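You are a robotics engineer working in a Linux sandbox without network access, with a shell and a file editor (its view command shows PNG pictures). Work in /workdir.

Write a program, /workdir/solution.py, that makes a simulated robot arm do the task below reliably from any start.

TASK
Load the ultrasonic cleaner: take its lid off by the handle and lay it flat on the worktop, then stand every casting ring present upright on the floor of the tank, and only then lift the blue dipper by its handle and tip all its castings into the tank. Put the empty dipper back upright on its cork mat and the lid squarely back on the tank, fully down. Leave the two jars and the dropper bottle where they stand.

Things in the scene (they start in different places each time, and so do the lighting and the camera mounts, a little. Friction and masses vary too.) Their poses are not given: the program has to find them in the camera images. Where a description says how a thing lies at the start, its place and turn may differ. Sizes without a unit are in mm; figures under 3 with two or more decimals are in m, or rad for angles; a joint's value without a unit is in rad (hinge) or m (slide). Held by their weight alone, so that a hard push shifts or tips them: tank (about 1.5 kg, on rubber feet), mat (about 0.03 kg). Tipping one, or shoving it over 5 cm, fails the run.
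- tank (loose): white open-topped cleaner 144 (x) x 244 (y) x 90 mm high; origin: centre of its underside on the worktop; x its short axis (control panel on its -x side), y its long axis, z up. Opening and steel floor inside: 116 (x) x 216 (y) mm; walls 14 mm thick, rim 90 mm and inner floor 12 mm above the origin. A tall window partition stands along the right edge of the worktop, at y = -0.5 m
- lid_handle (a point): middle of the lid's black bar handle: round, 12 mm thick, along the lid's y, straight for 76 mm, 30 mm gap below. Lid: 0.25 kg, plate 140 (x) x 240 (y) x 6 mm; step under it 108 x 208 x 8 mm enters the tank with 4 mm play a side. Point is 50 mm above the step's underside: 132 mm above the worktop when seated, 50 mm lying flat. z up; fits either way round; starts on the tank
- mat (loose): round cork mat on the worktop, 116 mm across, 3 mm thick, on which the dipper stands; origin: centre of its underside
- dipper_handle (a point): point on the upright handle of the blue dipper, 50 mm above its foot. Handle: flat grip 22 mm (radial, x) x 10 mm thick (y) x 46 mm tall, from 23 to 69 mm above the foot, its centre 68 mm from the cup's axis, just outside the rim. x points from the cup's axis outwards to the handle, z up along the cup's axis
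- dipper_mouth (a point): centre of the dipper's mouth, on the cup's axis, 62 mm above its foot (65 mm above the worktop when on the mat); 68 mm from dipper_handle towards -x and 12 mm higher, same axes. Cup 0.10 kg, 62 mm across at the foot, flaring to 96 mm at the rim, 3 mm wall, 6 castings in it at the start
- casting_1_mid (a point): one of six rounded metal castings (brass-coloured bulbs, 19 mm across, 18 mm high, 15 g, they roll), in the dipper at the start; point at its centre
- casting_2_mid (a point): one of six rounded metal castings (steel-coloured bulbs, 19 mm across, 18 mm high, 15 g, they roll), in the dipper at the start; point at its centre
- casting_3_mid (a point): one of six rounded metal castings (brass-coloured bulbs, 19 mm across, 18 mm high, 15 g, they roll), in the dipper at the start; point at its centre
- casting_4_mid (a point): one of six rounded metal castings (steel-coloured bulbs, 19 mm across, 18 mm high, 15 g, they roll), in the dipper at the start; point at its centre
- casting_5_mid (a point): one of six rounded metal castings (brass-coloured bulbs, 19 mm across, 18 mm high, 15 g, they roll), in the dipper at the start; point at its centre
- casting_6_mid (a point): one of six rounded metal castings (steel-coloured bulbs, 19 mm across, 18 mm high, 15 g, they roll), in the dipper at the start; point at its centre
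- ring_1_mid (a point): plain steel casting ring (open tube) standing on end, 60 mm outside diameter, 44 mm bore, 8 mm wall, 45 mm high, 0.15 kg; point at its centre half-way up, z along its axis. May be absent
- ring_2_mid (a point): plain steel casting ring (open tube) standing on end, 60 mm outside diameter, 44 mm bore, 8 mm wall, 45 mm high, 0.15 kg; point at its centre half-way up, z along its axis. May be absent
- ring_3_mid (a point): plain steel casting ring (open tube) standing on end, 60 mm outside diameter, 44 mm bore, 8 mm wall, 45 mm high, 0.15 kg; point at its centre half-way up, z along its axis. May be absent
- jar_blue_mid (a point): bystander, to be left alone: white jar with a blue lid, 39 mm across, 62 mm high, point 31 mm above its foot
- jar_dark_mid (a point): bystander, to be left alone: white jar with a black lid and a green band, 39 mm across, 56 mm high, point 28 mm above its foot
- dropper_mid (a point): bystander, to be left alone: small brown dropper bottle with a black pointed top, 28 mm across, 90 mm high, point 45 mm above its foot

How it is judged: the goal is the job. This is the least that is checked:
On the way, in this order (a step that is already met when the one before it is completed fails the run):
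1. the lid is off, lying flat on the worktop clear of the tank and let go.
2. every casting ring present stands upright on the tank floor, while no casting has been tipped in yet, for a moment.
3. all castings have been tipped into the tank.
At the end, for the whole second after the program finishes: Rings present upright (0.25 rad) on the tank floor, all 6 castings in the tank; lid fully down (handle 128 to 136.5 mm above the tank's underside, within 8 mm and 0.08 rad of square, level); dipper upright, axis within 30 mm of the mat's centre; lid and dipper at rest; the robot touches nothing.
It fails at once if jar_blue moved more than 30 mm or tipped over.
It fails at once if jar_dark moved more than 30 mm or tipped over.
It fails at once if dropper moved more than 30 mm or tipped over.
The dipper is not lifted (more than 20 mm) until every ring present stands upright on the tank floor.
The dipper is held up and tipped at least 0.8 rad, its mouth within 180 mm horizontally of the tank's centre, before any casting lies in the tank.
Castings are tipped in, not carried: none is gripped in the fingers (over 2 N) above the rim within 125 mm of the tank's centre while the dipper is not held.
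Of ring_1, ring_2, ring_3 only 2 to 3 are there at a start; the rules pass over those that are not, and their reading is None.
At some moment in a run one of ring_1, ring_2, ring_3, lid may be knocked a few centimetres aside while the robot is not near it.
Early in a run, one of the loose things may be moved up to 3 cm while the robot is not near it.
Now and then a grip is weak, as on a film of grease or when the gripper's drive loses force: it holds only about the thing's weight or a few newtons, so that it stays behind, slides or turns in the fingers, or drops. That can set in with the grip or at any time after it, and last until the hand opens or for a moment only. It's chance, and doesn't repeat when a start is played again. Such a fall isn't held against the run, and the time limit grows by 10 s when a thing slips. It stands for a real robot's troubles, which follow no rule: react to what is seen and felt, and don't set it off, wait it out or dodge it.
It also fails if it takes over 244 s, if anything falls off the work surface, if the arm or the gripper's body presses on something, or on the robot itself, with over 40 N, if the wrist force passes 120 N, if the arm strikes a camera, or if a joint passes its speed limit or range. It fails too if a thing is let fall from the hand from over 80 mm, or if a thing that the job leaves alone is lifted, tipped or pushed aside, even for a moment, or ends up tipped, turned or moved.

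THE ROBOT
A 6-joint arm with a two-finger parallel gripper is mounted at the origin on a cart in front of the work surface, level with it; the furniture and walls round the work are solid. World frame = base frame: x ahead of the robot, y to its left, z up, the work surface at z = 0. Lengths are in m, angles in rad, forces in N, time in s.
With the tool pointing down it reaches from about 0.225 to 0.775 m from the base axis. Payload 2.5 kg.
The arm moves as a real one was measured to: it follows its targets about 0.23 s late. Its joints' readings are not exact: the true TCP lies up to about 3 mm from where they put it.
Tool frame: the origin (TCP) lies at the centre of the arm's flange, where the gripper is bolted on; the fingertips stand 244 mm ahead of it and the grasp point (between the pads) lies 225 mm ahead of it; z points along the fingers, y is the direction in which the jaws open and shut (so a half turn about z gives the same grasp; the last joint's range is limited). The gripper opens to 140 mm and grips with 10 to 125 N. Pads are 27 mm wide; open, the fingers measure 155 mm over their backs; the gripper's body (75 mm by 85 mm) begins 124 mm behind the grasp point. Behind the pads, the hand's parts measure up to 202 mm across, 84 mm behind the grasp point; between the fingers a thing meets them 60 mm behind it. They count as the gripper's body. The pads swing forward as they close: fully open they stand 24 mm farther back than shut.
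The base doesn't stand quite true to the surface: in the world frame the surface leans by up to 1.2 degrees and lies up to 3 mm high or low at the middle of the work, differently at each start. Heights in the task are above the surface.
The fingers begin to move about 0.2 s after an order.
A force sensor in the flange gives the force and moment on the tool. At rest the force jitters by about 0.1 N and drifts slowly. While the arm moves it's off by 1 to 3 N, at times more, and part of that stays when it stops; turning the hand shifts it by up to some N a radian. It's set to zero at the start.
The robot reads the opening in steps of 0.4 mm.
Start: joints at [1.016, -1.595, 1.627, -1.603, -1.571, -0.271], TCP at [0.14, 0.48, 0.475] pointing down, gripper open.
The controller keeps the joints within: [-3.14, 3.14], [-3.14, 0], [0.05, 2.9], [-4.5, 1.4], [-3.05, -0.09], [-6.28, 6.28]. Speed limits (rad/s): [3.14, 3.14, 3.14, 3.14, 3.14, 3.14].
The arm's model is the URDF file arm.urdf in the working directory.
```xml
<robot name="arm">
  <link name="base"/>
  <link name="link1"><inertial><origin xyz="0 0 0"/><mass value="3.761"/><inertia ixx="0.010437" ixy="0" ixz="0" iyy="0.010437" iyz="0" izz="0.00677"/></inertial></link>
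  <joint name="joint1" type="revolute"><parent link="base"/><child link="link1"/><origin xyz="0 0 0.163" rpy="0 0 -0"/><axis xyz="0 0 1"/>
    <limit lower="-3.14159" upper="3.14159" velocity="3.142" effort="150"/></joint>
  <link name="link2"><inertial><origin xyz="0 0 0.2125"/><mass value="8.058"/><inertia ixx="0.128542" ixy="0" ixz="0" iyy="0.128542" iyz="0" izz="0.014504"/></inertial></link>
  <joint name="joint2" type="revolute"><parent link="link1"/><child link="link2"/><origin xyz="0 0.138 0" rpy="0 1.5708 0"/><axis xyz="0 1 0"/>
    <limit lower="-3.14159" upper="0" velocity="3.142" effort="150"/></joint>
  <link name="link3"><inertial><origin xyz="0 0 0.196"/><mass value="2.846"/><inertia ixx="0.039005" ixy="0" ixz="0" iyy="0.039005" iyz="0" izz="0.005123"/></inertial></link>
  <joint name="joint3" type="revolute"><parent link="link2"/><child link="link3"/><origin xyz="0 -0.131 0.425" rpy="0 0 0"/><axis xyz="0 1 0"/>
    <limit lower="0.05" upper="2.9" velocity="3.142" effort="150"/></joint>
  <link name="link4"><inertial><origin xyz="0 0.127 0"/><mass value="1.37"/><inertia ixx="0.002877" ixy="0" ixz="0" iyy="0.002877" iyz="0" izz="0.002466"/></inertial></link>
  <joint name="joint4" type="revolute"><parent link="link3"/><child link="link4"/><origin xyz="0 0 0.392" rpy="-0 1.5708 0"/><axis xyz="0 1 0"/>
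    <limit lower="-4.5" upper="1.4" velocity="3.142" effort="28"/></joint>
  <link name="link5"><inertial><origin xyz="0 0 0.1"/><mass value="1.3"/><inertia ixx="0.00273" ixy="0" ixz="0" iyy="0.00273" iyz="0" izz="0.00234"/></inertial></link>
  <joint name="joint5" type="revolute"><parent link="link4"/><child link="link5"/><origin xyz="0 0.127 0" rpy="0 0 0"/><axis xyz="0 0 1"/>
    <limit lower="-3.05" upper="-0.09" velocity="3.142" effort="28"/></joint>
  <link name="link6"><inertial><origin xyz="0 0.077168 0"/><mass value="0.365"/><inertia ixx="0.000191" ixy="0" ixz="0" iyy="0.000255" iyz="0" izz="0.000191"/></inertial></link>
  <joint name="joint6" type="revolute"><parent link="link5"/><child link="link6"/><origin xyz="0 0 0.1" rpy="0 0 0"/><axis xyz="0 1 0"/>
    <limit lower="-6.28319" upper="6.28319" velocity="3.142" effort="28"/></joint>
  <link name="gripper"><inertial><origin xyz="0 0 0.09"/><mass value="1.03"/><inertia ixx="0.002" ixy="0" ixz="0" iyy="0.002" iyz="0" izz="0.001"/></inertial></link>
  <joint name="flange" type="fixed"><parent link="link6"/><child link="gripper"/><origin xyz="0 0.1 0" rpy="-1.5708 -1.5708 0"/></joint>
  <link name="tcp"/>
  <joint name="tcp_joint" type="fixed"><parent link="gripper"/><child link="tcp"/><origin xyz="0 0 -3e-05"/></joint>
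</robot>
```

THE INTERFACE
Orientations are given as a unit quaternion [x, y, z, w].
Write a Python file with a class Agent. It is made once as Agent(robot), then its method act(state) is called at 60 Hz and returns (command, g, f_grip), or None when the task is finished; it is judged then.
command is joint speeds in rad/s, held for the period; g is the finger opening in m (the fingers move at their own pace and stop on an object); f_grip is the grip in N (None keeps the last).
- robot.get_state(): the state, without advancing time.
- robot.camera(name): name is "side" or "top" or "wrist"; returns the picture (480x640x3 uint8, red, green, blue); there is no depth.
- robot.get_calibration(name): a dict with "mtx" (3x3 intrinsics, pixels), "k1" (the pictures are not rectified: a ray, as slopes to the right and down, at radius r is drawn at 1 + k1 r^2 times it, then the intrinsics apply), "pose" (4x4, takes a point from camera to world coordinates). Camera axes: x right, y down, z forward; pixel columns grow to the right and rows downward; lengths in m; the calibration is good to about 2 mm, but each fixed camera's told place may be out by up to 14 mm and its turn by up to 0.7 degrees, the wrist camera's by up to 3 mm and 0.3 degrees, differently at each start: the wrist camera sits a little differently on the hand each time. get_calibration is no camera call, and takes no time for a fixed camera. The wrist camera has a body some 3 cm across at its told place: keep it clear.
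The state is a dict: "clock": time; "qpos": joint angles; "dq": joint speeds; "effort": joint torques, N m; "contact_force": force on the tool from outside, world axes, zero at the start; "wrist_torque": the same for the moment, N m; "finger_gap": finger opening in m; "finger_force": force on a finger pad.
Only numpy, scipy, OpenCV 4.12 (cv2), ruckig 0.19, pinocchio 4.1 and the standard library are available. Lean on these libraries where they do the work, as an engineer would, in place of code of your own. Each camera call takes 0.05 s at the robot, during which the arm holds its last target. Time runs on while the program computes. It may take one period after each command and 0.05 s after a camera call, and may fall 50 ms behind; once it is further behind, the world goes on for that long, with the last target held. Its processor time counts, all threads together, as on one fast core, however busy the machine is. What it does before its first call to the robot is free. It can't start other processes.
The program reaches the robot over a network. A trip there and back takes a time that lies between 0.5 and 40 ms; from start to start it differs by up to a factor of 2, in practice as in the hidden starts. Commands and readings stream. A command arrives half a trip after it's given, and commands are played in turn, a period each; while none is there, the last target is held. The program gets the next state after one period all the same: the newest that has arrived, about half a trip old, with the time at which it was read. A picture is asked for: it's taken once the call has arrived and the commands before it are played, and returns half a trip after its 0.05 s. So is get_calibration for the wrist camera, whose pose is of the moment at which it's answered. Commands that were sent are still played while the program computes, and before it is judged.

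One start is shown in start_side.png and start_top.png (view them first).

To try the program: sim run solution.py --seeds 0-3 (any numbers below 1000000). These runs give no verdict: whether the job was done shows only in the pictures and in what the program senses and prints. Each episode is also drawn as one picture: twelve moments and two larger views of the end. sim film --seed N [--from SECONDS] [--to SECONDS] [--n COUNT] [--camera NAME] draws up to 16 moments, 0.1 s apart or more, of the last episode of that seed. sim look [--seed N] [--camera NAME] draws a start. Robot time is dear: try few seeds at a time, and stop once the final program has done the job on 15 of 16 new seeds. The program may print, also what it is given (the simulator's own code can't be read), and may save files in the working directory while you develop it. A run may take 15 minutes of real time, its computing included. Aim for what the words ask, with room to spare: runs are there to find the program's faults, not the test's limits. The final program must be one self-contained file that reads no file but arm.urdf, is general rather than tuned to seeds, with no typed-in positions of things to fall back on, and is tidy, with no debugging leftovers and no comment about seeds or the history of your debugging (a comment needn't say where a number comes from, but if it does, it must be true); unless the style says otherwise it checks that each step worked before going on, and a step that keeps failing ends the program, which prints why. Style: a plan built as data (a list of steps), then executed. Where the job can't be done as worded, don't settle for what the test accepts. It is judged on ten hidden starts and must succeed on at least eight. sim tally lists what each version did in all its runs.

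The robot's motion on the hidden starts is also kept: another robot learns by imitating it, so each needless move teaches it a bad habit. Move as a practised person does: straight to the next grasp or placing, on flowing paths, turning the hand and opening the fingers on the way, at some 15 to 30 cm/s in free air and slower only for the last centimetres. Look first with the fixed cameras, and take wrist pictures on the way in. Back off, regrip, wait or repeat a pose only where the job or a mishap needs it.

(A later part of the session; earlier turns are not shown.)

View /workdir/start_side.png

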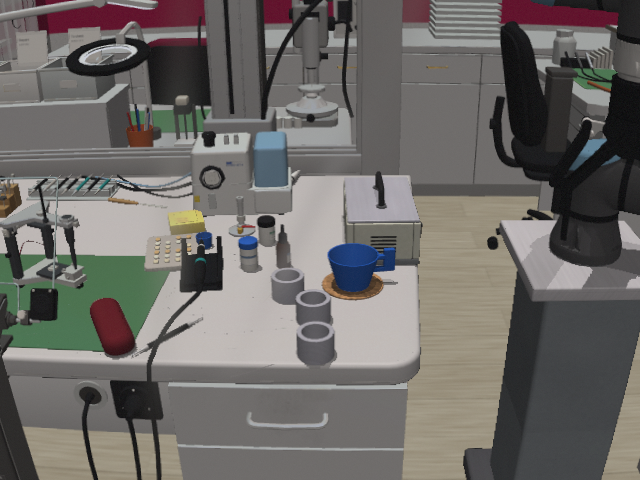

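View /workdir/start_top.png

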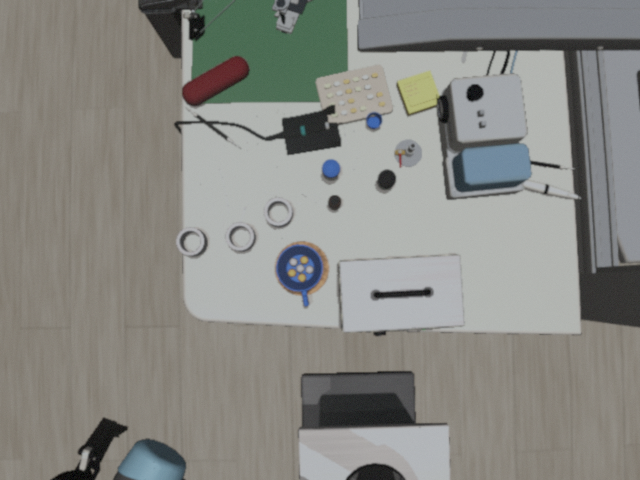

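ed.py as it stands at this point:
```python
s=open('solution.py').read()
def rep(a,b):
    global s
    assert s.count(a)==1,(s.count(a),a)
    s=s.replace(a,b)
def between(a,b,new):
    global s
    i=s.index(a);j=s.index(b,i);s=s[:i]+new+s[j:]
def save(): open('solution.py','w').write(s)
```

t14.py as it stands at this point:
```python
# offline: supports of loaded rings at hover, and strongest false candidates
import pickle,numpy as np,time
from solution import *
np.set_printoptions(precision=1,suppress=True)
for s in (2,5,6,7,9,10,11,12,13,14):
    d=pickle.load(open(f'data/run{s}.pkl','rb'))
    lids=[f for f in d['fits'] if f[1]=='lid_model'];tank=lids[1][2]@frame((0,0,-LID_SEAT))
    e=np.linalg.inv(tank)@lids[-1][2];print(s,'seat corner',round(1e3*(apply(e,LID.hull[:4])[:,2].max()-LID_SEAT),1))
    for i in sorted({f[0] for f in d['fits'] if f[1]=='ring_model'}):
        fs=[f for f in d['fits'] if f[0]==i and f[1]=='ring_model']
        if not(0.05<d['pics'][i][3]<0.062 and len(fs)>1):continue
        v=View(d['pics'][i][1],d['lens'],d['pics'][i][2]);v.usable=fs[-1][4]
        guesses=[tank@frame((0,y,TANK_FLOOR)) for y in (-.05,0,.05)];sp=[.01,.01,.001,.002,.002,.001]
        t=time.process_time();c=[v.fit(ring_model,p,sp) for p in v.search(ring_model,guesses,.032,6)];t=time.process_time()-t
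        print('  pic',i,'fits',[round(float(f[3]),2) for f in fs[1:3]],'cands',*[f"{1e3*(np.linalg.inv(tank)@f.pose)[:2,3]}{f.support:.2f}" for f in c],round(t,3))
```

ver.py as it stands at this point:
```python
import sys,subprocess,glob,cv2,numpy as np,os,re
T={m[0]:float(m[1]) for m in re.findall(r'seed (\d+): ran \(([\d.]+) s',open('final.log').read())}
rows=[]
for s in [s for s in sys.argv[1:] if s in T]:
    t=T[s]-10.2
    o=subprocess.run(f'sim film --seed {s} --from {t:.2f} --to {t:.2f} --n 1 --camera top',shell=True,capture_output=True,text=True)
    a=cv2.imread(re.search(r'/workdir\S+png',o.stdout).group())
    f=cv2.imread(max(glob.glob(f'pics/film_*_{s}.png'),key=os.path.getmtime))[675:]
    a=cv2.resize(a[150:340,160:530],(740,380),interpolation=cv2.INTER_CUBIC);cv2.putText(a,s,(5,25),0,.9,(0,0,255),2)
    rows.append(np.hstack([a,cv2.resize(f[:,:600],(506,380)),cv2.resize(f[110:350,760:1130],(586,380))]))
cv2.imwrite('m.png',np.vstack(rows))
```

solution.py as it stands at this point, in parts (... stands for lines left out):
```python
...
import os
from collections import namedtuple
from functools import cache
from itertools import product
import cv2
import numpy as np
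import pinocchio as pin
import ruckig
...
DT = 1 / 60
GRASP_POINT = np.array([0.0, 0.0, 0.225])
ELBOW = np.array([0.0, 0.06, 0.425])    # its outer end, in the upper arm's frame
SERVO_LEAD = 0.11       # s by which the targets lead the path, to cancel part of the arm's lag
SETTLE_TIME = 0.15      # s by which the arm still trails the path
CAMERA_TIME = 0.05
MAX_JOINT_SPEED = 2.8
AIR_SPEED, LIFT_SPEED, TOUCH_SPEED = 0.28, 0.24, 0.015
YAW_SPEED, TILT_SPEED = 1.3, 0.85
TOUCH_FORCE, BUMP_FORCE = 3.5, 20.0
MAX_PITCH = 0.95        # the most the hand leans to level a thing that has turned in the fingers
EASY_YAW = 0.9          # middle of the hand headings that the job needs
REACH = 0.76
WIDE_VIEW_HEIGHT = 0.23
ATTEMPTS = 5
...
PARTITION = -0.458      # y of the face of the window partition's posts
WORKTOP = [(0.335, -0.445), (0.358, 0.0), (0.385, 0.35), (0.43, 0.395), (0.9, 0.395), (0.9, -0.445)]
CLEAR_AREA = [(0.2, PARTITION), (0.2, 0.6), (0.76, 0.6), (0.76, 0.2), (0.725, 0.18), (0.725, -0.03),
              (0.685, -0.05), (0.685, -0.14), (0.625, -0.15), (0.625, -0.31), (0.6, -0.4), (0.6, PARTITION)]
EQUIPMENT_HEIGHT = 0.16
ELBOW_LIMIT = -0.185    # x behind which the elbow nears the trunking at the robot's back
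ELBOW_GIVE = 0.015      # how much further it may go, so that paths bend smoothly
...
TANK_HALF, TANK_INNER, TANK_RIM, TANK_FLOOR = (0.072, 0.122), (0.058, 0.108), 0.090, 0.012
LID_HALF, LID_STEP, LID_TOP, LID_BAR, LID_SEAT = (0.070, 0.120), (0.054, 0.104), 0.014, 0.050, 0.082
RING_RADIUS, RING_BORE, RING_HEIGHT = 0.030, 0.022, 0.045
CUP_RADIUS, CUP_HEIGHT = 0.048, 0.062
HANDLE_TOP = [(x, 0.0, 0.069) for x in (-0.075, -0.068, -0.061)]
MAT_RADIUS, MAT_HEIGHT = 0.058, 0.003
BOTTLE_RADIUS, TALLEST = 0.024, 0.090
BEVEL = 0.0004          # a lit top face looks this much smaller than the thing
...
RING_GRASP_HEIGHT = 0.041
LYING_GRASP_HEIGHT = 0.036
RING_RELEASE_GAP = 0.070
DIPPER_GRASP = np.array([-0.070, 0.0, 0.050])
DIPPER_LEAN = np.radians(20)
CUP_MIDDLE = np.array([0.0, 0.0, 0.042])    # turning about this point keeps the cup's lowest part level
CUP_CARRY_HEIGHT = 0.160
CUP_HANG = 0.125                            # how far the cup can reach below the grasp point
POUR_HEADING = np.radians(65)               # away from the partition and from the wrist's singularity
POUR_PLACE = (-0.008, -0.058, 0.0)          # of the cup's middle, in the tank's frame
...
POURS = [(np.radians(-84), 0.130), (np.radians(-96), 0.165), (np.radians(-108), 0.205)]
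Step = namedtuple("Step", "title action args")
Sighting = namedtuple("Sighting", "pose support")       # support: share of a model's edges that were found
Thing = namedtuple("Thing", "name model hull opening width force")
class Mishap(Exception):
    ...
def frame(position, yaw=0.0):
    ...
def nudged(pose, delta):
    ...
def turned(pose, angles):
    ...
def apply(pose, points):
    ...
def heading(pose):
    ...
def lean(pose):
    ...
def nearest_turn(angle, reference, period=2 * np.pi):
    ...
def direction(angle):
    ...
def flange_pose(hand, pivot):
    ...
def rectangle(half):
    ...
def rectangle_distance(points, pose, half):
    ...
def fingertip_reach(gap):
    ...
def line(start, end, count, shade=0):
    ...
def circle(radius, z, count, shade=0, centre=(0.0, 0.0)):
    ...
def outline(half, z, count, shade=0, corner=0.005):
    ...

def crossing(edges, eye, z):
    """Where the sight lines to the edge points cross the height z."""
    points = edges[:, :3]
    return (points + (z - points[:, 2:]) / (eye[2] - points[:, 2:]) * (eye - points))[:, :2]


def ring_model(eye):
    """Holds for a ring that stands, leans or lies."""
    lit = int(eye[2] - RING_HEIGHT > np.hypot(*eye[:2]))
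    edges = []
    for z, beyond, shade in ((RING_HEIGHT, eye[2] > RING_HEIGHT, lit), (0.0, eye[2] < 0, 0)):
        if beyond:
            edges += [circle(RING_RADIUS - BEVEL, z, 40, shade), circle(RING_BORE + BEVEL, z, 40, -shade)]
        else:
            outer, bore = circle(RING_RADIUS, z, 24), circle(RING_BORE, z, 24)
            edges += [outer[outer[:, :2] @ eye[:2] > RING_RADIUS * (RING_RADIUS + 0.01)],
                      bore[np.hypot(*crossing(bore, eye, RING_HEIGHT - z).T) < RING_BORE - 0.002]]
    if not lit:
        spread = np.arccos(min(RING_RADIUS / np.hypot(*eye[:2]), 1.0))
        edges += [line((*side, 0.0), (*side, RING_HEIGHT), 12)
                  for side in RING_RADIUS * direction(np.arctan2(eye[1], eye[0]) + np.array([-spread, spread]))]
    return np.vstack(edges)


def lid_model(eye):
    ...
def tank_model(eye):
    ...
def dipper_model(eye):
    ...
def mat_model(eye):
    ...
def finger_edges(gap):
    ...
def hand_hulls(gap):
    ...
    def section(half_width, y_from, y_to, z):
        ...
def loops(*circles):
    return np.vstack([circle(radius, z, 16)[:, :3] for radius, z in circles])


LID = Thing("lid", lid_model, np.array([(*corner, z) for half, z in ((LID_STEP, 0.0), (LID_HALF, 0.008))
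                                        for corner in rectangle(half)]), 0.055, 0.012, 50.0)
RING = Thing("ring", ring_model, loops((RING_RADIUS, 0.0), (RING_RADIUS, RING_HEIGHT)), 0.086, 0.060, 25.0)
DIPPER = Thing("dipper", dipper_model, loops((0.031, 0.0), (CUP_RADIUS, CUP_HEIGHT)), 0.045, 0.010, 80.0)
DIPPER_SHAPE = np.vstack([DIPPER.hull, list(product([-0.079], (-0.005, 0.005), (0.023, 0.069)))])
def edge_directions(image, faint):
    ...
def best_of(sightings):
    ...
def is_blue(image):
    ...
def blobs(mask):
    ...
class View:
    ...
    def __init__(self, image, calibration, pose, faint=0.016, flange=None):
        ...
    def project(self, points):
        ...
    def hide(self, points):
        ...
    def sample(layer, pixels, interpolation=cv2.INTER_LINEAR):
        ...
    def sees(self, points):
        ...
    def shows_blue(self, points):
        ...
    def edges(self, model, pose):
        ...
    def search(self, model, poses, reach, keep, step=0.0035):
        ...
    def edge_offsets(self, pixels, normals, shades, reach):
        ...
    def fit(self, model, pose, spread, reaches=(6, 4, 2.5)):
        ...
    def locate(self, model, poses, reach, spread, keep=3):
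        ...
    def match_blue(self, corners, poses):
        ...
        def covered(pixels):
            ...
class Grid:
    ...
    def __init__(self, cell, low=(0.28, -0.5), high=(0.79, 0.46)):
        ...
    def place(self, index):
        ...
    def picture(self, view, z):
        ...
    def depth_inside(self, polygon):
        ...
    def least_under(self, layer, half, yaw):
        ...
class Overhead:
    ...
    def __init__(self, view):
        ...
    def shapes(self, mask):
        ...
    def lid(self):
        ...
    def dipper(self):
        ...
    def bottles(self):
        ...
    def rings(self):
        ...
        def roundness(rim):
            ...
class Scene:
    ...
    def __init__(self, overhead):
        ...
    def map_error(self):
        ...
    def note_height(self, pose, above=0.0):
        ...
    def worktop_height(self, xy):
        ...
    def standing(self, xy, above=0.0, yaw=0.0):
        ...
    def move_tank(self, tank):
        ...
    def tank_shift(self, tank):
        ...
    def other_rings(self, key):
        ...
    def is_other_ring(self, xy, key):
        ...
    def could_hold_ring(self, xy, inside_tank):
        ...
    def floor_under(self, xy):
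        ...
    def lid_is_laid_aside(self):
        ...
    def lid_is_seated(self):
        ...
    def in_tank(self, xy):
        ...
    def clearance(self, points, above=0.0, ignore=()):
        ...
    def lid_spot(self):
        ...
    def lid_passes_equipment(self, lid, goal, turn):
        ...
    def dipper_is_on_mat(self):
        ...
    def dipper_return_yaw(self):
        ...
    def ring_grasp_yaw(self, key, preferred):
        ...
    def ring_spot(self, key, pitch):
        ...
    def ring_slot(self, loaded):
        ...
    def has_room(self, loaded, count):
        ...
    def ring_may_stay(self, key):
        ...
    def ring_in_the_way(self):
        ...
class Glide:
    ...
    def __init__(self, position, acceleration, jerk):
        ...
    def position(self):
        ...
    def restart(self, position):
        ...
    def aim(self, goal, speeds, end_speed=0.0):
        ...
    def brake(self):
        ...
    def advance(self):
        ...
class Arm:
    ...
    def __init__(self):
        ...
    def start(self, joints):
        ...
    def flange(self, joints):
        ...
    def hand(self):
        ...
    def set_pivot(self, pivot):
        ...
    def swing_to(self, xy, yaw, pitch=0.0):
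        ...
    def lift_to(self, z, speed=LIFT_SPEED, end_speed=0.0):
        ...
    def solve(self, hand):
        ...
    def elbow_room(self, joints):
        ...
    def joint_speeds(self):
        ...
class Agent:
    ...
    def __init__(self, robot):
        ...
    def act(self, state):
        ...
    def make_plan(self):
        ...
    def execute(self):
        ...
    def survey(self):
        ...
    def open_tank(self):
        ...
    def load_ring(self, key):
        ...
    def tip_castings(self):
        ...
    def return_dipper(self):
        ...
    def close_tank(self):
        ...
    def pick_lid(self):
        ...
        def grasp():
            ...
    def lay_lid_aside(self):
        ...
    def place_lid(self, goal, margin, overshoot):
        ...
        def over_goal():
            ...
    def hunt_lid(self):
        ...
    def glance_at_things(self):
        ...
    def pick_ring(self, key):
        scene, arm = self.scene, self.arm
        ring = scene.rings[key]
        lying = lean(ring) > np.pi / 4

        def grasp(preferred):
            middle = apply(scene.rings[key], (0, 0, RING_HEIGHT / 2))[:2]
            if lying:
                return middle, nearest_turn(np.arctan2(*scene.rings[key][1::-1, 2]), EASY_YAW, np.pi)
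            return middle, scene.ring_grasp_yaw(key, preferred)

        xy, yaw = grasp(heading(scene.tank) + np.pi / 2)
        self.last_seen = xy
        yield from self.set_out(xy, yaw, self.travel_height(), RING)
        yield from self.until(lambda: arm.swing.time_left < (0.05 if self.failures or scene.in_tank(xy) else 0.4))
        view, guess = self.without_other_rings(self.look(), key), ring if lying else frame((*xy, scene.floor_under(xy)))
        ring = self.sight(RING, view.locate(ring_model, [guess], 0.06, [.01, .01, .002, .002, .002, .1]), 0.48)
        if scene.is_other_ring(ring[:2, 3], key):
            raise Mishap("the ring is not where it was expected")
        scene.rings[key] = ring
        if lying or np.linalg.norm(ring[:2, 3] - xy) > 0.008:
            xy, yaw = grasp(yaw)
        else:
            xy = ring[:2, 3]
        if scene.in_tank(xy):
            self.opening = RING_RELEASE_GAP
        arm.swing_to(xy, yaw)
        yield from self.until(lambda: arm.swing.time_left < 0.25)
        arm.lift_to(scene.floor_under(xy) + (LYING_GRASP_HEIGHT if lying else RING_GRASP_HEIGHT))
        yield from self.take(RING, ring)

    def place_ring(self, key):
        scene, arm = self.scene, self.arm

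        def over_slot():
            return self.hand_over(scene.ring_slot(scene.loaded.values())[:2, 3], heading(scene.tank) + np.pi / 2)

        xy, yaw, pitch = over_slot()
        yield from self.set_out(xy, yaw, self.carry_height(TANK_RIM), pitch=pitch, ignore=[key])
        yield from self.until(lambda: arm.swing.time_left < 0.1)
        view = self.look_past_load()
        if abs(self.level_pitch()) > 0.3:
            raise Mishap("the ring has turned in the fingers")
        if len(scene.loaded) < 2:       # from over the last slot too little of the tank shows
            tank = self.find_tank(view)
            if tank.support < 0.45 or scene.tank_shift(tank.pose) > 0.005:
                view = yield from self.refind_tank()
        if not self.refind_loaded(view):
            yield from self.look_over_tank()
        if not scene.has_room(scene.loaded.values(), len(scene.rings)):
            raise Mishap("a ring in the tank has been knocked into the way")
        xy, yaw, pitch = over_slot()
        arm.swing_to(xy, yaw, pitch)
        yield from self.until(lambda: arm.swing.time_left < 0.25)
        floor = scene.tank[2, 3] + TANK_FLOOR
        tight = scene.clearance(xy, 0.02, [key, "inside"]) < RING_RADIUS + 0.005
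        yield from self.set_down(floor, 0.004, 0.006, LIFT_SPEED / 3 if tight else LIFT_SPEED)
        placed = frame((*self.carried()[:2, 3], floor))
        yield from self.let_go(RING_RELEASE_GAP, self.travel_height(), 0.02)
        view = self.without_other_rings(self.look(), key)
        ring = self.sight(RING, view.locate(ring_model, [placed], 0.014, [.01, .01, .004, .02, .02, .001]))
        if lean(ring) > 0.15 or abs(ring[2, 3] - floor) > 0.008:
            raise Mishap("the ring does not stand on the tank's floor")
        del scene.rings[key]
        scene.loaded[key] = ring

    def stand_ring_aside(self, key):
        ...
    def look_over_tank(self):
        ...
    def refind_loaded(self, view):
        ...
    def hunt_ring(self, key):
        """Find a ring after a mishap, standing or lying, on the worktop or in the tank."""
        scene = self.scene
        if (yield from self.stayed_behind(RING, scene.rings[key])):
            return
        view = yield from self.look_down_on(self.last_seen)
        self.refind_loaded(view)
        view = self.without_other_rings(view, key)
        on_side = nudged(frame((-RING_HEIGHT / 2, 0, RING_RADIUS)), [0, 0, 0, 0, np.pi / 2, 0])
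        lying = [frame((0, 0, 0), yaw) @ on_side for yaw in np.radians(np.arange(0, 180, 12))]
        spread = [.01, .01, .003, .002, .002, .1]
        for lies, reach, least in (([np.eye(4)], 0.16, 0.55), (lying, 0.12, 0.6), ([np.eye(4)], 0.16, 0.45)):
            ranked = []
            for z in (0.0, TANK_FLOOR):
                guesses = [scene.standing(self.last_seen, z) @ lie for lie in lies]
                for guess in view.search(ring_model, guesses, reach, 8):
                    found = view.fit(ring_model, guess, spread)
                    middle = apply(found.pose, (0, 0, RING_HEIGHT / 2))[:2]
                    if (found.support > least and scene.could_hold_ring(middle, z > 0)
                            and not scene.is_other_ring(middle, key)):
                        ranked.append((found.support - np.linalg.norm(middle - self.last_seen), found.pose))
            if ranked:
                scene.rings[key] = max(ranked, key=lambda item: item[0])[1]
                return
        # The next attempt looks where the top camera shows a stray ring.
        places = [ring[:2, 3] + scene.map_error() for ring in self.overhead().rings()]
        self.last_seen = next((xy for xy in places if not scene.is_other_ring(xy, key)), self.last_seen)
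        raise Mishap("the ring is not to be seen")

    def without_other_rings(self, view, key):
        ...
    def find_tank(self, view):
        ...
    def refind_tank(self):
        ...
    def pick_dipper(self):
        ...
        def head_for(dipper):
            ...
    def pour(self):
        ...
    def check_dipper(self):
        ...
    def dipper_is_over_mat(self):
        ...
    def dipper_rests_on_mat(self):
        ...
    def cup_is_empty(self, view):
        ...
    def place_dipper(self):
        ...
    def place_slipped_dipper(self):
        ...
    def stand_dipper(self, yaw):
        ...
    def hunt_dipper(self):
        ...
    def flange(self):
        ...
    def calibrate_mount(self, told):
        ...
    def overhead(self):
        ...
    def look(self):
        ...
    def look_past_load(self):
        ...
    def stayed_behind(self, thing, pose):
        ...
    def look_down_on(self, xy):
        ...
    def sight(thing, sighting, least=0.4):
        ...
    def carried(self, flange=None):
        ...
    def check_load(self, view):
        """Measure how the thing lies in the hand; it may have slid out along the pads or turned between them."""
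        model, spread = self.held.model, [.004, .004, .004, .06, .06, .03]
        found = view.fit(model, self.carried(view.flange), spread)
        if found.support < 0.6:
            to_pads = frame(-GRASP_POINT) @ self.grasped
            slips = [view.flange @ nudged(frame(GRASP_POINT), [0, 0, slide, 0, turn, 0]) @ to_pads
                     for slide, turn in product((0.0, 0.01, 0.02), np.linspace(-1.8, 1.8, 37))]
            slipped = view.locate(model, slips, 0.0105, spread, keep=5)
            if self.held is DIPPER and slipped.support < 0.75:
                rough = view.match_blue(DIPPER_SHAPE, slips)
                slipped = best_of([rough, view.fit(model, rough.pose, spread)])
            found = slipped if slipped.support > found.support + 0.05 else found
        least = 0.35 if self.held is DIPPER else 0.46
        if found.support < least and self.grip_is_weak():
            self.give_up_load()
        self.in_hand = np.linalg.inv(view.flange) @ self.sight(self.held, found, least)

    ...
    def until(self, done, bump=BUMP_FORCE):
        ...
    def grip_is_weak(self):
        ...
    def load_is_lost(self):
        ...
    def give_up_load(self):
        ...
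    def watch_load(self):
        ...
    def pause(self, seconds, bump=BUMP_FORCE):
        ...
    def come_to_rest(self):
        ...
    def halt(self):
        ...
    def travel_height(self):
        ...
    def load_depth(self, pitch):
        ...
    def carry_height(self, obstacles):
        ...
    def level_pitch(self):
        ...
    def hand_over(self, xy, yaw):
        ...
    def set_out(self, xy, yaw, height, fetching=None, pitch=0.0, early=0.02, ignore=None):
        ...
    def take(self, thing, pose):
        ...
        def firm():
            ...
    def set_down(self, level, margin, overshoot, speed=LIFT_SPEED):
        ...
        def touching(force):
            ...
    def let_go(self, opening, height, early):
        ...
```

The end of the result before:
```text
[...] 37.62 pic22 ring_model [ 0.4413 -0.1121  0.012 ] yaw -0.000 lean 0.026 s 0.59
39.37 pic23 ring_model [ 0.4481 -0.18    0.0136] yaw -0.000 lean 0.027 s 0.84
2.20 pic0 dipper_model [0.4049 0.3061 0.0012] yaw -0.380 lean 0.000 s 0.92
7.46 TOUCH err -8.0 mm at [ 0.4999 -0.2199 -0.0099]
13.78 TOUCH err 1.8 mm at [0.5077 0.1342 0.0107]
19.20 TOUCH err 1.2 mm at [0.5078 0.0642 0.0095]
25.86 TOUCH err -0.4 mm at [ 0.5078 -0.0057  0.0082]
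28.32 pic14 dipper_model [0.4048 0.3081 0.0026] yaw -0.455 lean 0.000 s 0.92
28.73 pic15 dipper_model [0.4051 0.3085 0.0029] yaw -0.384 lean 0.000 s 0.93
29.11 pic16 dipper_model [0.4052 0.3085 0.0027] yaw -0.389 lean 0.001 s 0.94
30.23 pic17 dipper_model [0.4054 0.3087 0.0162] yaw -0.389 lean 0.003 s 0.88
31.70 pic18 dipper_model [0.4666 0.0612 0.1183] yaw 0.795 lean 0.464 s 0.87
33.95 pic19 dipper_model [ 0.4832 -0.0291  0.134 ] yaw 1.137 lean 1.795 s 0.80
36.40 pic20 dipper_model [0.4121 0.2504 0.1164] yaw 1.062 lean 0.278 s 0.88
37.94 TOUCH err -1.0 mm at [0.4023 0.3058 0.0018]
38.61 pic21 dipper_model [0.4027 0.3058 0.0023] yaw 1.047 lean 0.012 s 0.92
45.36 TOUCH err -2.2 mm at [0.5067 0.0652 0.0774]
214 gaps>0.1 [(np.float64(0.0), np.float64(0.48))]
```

```bash
cd /workdir; cat > t20.py <<'E'
import pickle,numpy as np
from solution import *
d=pickle.load(open('data/run212.pkl','rb'));o=[];o2=[]
for i in (5,12,18,15,22):
    f=[x for x in d['fits'] if x[0]==i and x[1]=='ring_model'][-1 if i!=15 else 1];v=View(d['pics'][i][1],d['lens'],d['pics'][i][2]);v.usable=f[4]
    P,N,S=v.edges(ring_model,f[2]);px=v.project(P);off,cl=v.edge_offsets(px,N,S,2.5);c=px.mean(0).astype(int)
    im=v.image[c[1]-60:c[1]+60,c[0]-60:c[0]+60,::-1].astype(float);im=cv2.resize(np.clip((im-40)*3,0,255).astype(np.uint8),None,fx=3,fy=3,interpolation=cv2.INTER_CUBIC);o2.append(im.copy())
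    for p,k,e in zip(px,cl,off):
        g=k*np.exp(-.5*e*e);cv2.circle(im,tuple(np.rint((p-c+60.5)*3).astype(int).tolist()),2,(0,255*g,255*(1-g)),-1)
    o.append(im)
    r=[]
    for faint in (.016,.010,.007):
        v.faint=faint
        for sp in ([.01,.01,.002,.002,.002,.1],[.01,.01,.004,.02,.02,.1]):r.append(round(v.locate(ring_model,[f[2]],.06 if i in(5,12,18) else .004,sp).support,2))
    print(i,np.array(r))
cv2.imwrite('m.png',np.vstack([np.hstack(o2),np.hstack(o)]))
E
python t20.py
```

View /workdir/m.png

```text
5 [0.44 0.46 0.48 0.51 0.53 0.54]
12 [0.39 0.42 0.45 0.47 0.5  0.51]
18 [0.42 0.45 0.49 0.53 0.51 0.56]
15 [0.57 0.59 0.61 0.64 0.63 0.65]
22 [0.61 0.61 0.64 0.63 0.65 0.67]
```

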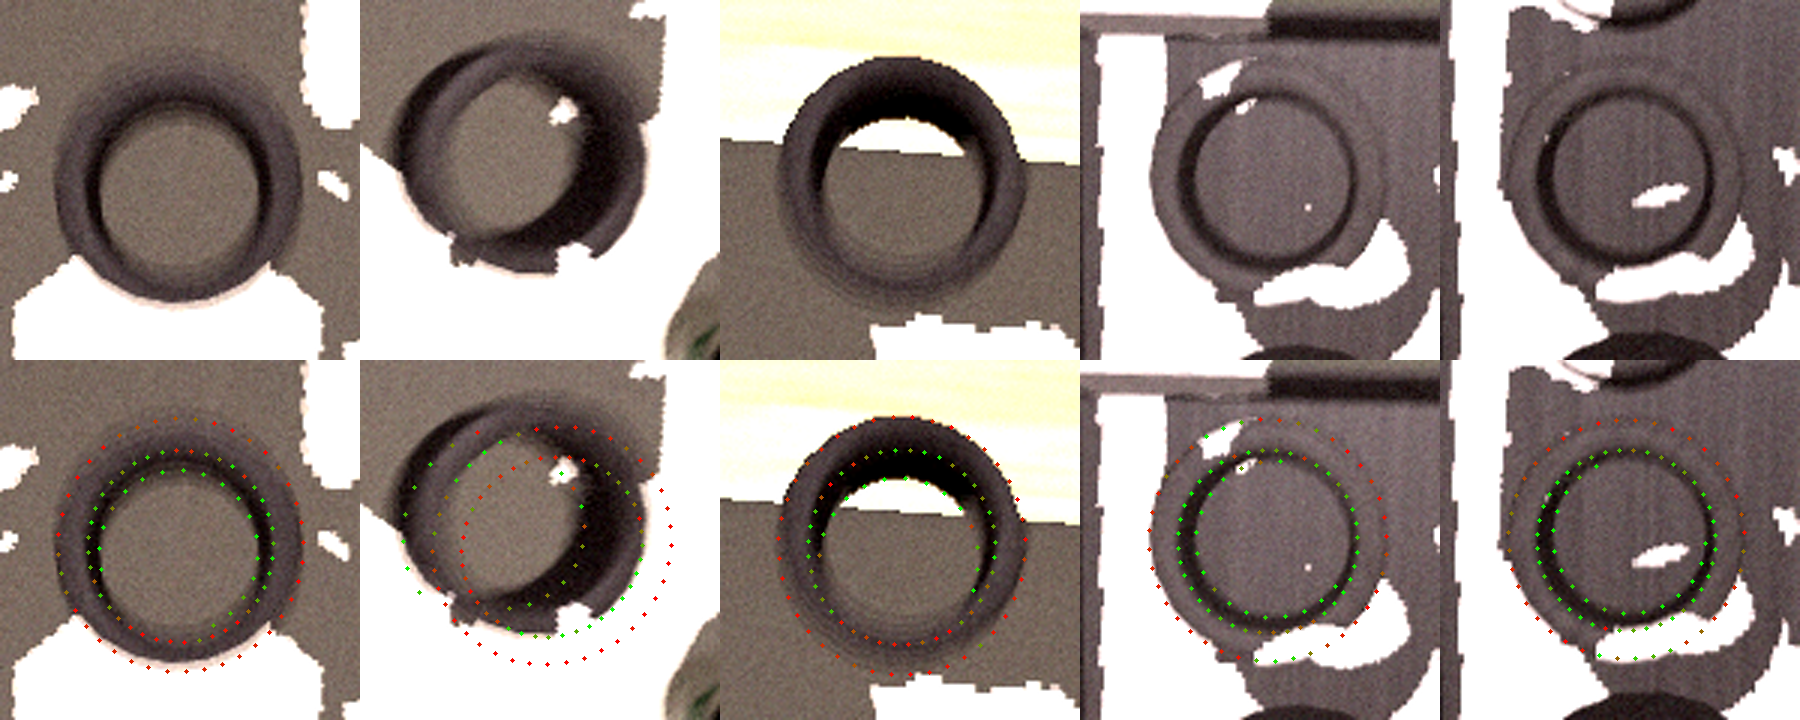

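```bash
cd /workdir; cat > t21.py <<'E'
import pickle,numpy as np,glob
from solution import *
def variant(outer):
    def m(eye):
        e=ring_model(eye).copy();k=(e[:,6]==1);e[k,6]=outer;return e
    return m
M={'A':ring_model,'B':variant(0)};sp=[.01,.01,.002,.002,.002,.1];R=[]
for fn in sorted(glob.glob('data/run*.pkl')):
    d=pickle.load(open(fn,'rb'))
    for i in sorted({x[0] for x in d['fits'] if x[1]=='ring_model' and x[0]>0}):
        fs=[x for x in d['fits'] if x[0]==i and x[1]=='ring_model']
        if len(fs)>3 or (0.05<d['pics'][i][3]<0.062 and len(fs)<2):continue
        f=fs[-1];v=View(d['pics'][i][1],d['lens'],d['pics'][i][2]);v.usable=f[4];r=[];P=[]
        for k,m in M.items():
            c=sorted([v.fit(m,p,sp) for p in v.search(m,[f[2]],.06 if d['pics'][i][3]>.075 else .014,6)],key=lambda s:-s.support)
            b=c[0];false=[x.support for x in c if np.linalg.norm((x.pose-b.pose)[:2,3])>.003]
            r+=[b.support,max(false,default=0)];P.append(b.pose[:2,3])
        R.append(r+[1e3*np.linalg.norm(P[0]-P[1])])
        if r[0]<.66 or R[-1][-1]>1 or r[2]-r[3]<.25:print(fn,i,np.round(R[-1],2),np.round(P[1],4))
R=np.array(R);print(len(R),np.percentile(R,[0,5,50,95,100],axis=0).round(2))
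E
python t21.py
```

```text
data/run10.pkl 7 [0.65 0.35 0.82 0.39 0.17] [ 0.5321 -0.0191]
data/run11.pkl 5 [0.64 0.31 0.63 0.35 1.17] [0.6212 0.2593]
data/run11.pkl 8 [0.67 0.64 0.72 0.65 0.19] [0.5588 0.3814]
data/run14.pkl 5 [0.6  0.35 0.8  0.37 0.16] [0.5843 0.1525]
data/run14.pkl 8 [0.64 0.31 0.82 0.37 0.27] [0.5252 0.2235]
data/run212.pkl 5 [0.44 0.37 0.64 0.5  0.25] [0.6265 0.0964]
data/run212.pkl 9 [0.63 0.31 0.72 0.36 0.31] [0.6115 0.0935]
data/run212.pkl 12 [0.39 0.39 0.57 0.45 0.06] [0.5993 0.192 ]
data/run212.pkl 14 [0.62 0.32 0.78 0.37 0.18] [0.5982 0.1894]
data/run212.pkl 18 [0.42 0.39 0.67 0.46 7.91] [0.5537 0.3861]
data/run212.pkl 19 [0.63 0.37 0.83 0.42 0.25] [0.5539 0.3864]
data/run212.pkl 21 [0.56 0.34 0.73 0.42 0.15] [0.5539 0.3868]
data/run212.pkl 22 [0.61 0.33 0.72 0.4  0.25] [ 0.4413 -0.1119]
data/run3.pkl 7 [0.59 0.29 0.71 0.36 0.22] [ 0.4615 -0.0121]
data/run3.pkl 10 [0.6  0.29 0.73 0.33 0.13] [ 0.4604 -0.0827]
data/run3.pkl 13 [0.64 0.33 0.69 0.34 0.09] [ 0.4587 -0.1501]
140 [[0.39 0.24 0.57 0.3  0.01]
 [0.61 0.26 0.71 0.33 0.04]
 [0.77 0.31 0.88 0.37 0.16]
 [0.89 0.37 0.93 0.45 0.36]
 [0.93 0.64 0.95 0.65 7.91]]
```

```bash
cd /workdir; cat > e13.py <<'E'
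from ed import *
rep("circle(RING_RADIUS - BEVEL, z, 40, shade), circle(RING_BORE + BEVEL, z, 40, -shade)","circle(RING_RADIUS - BEVEL, z, 40), circle(RING_BORE + BEVEL, z, 40, shade)")
rep("((RING_HEIGHT, eye[2] > RING_HEIGHT, lit), (0.0","((RING_HEIGHT, eye[2] > RING_HEIGHT, -1 if from_above else 0), (0.0")
rep("    lit = int(eye[2] - RING_HEIGHT > np.hypot(*eye[:2]))\n","    from_above = eye[2] - RING_HEIGHT > np.hypot(*eye[:2])\n")
rep("    if not lit:\n","    if not from_above:\n")
rep("[.01, .01, .002, .002, .002, .1]), 0.48)","[.01, .01, .002, .002, .002, .1]), 0.53)")
rep("0.014, [.01, .01, .004, .02, .02, .001]))","0.014, [.01, .01, .004, .02, .02, .001]), 0.53)")
rep("(([np.eye(4)], 0.16, 0.55), (lying, 0.12, 0.6), ([np.eye(4)], 0.16, 0.45))","(([np.eye(4)], 0.16, 0.6), (lying, 0.12, 0.6), ([np.eye(4)], 0.16, 0.53))")
rep("0.35 if self.held is DIPPER else 0.46","0.35 if self.held is DIPPER else 0.5")
save()
E
python e13.py; awk 'length>120' solution.py; python t21.py | tail -5; python t14.py | grep -v "pic 0" | grep -oE "\]0\.[0-9]+" | sort | uniq -c | tr '\n' ' '; md5sum solution.py; sim run solution.py --seeds 215-218 | tee -a final.log | grep -v drawn; sim tally | tail -1; python ver.py 215 216 217 218
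```

View /workdir/m.png

```text
140 [[0.57 0.3  0.57 0.3  0.  ]
 [0.71 0.33 0.71 0.33 0.  ]
 [0.88 0.37 0.88 0.37 0.  ]
 [0.93 0.45 0.93 0.45 0.  ]
 [0.95 0.65 0.95 0.65 0.  ]]
      3 ]0.21       2 ]0.23       1 ]0.25       2 ]0.27       2 ]0.28       4 ]0.30       3 ]0.31       2 ]0.32      10 ]0.33      18 ]0.34      18 ]0.35       9 ]0.36       8 ]0.37       7 ]0.38       3 ]0.39       3 ]0.40       1 ]0.41       1 ]0.43       1 ]0.80       1 ]0.84       3 ]0.86       1 ]0.87       1 ]0.88       3 ]0.89       3 ]0.90       3 ]0.91       4 ]0.92       7 ]0.93       2 ]0.94 25cb61e04599025d5c20ef5c3cfbba61  solution.py
seed 215: ran (46.76 s, 0.51 s of it while the program computed)
  peaks (forces smoothed over 0.04 s; joint_speed as a share of its limit): {'wrist_N': 14.52, 'joint_speed': 0.55}
  printed:
    38.8 s, put the lid on the tank: the lid slipped from the fingers
    Done.
seed 216: ran (48.02 s, 0.47 s of it while the program computed)
  peaks (forces smoothed over 0.04 s; joint_speed as a share of its limit): {'wrist_N': 14.26, 'joint_speed': 0.61}
  printed:
    Done.
seed 217: ran (44.73 s, 0.46 s of it while the program computed)
  peaks (forces smoothed over 0.04 s; joint_speed as a share of its limit): {'wrist_N': 14.72, 'joint_speed': 0.45}
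  printed:
    Done.
seed 218: ran (54.7 s, 0.61 s of it while the program computed)
  peaks (forces smoothed over 0.04 s; joint_speed as a share of its limit): {'wrist_N': 16.4, 'joint_speed': 0.76}
  printed:
    18.7 s, stand ring 2 in the tank: the ring slipped from the fingers
    Done.
4 run
version 28, solution.py as it stands: 4 runs, on seeds 215-218; peak wrist force 16 N, highest fall 84 mm, largest shift of a thing to be left alone 0 mm
```

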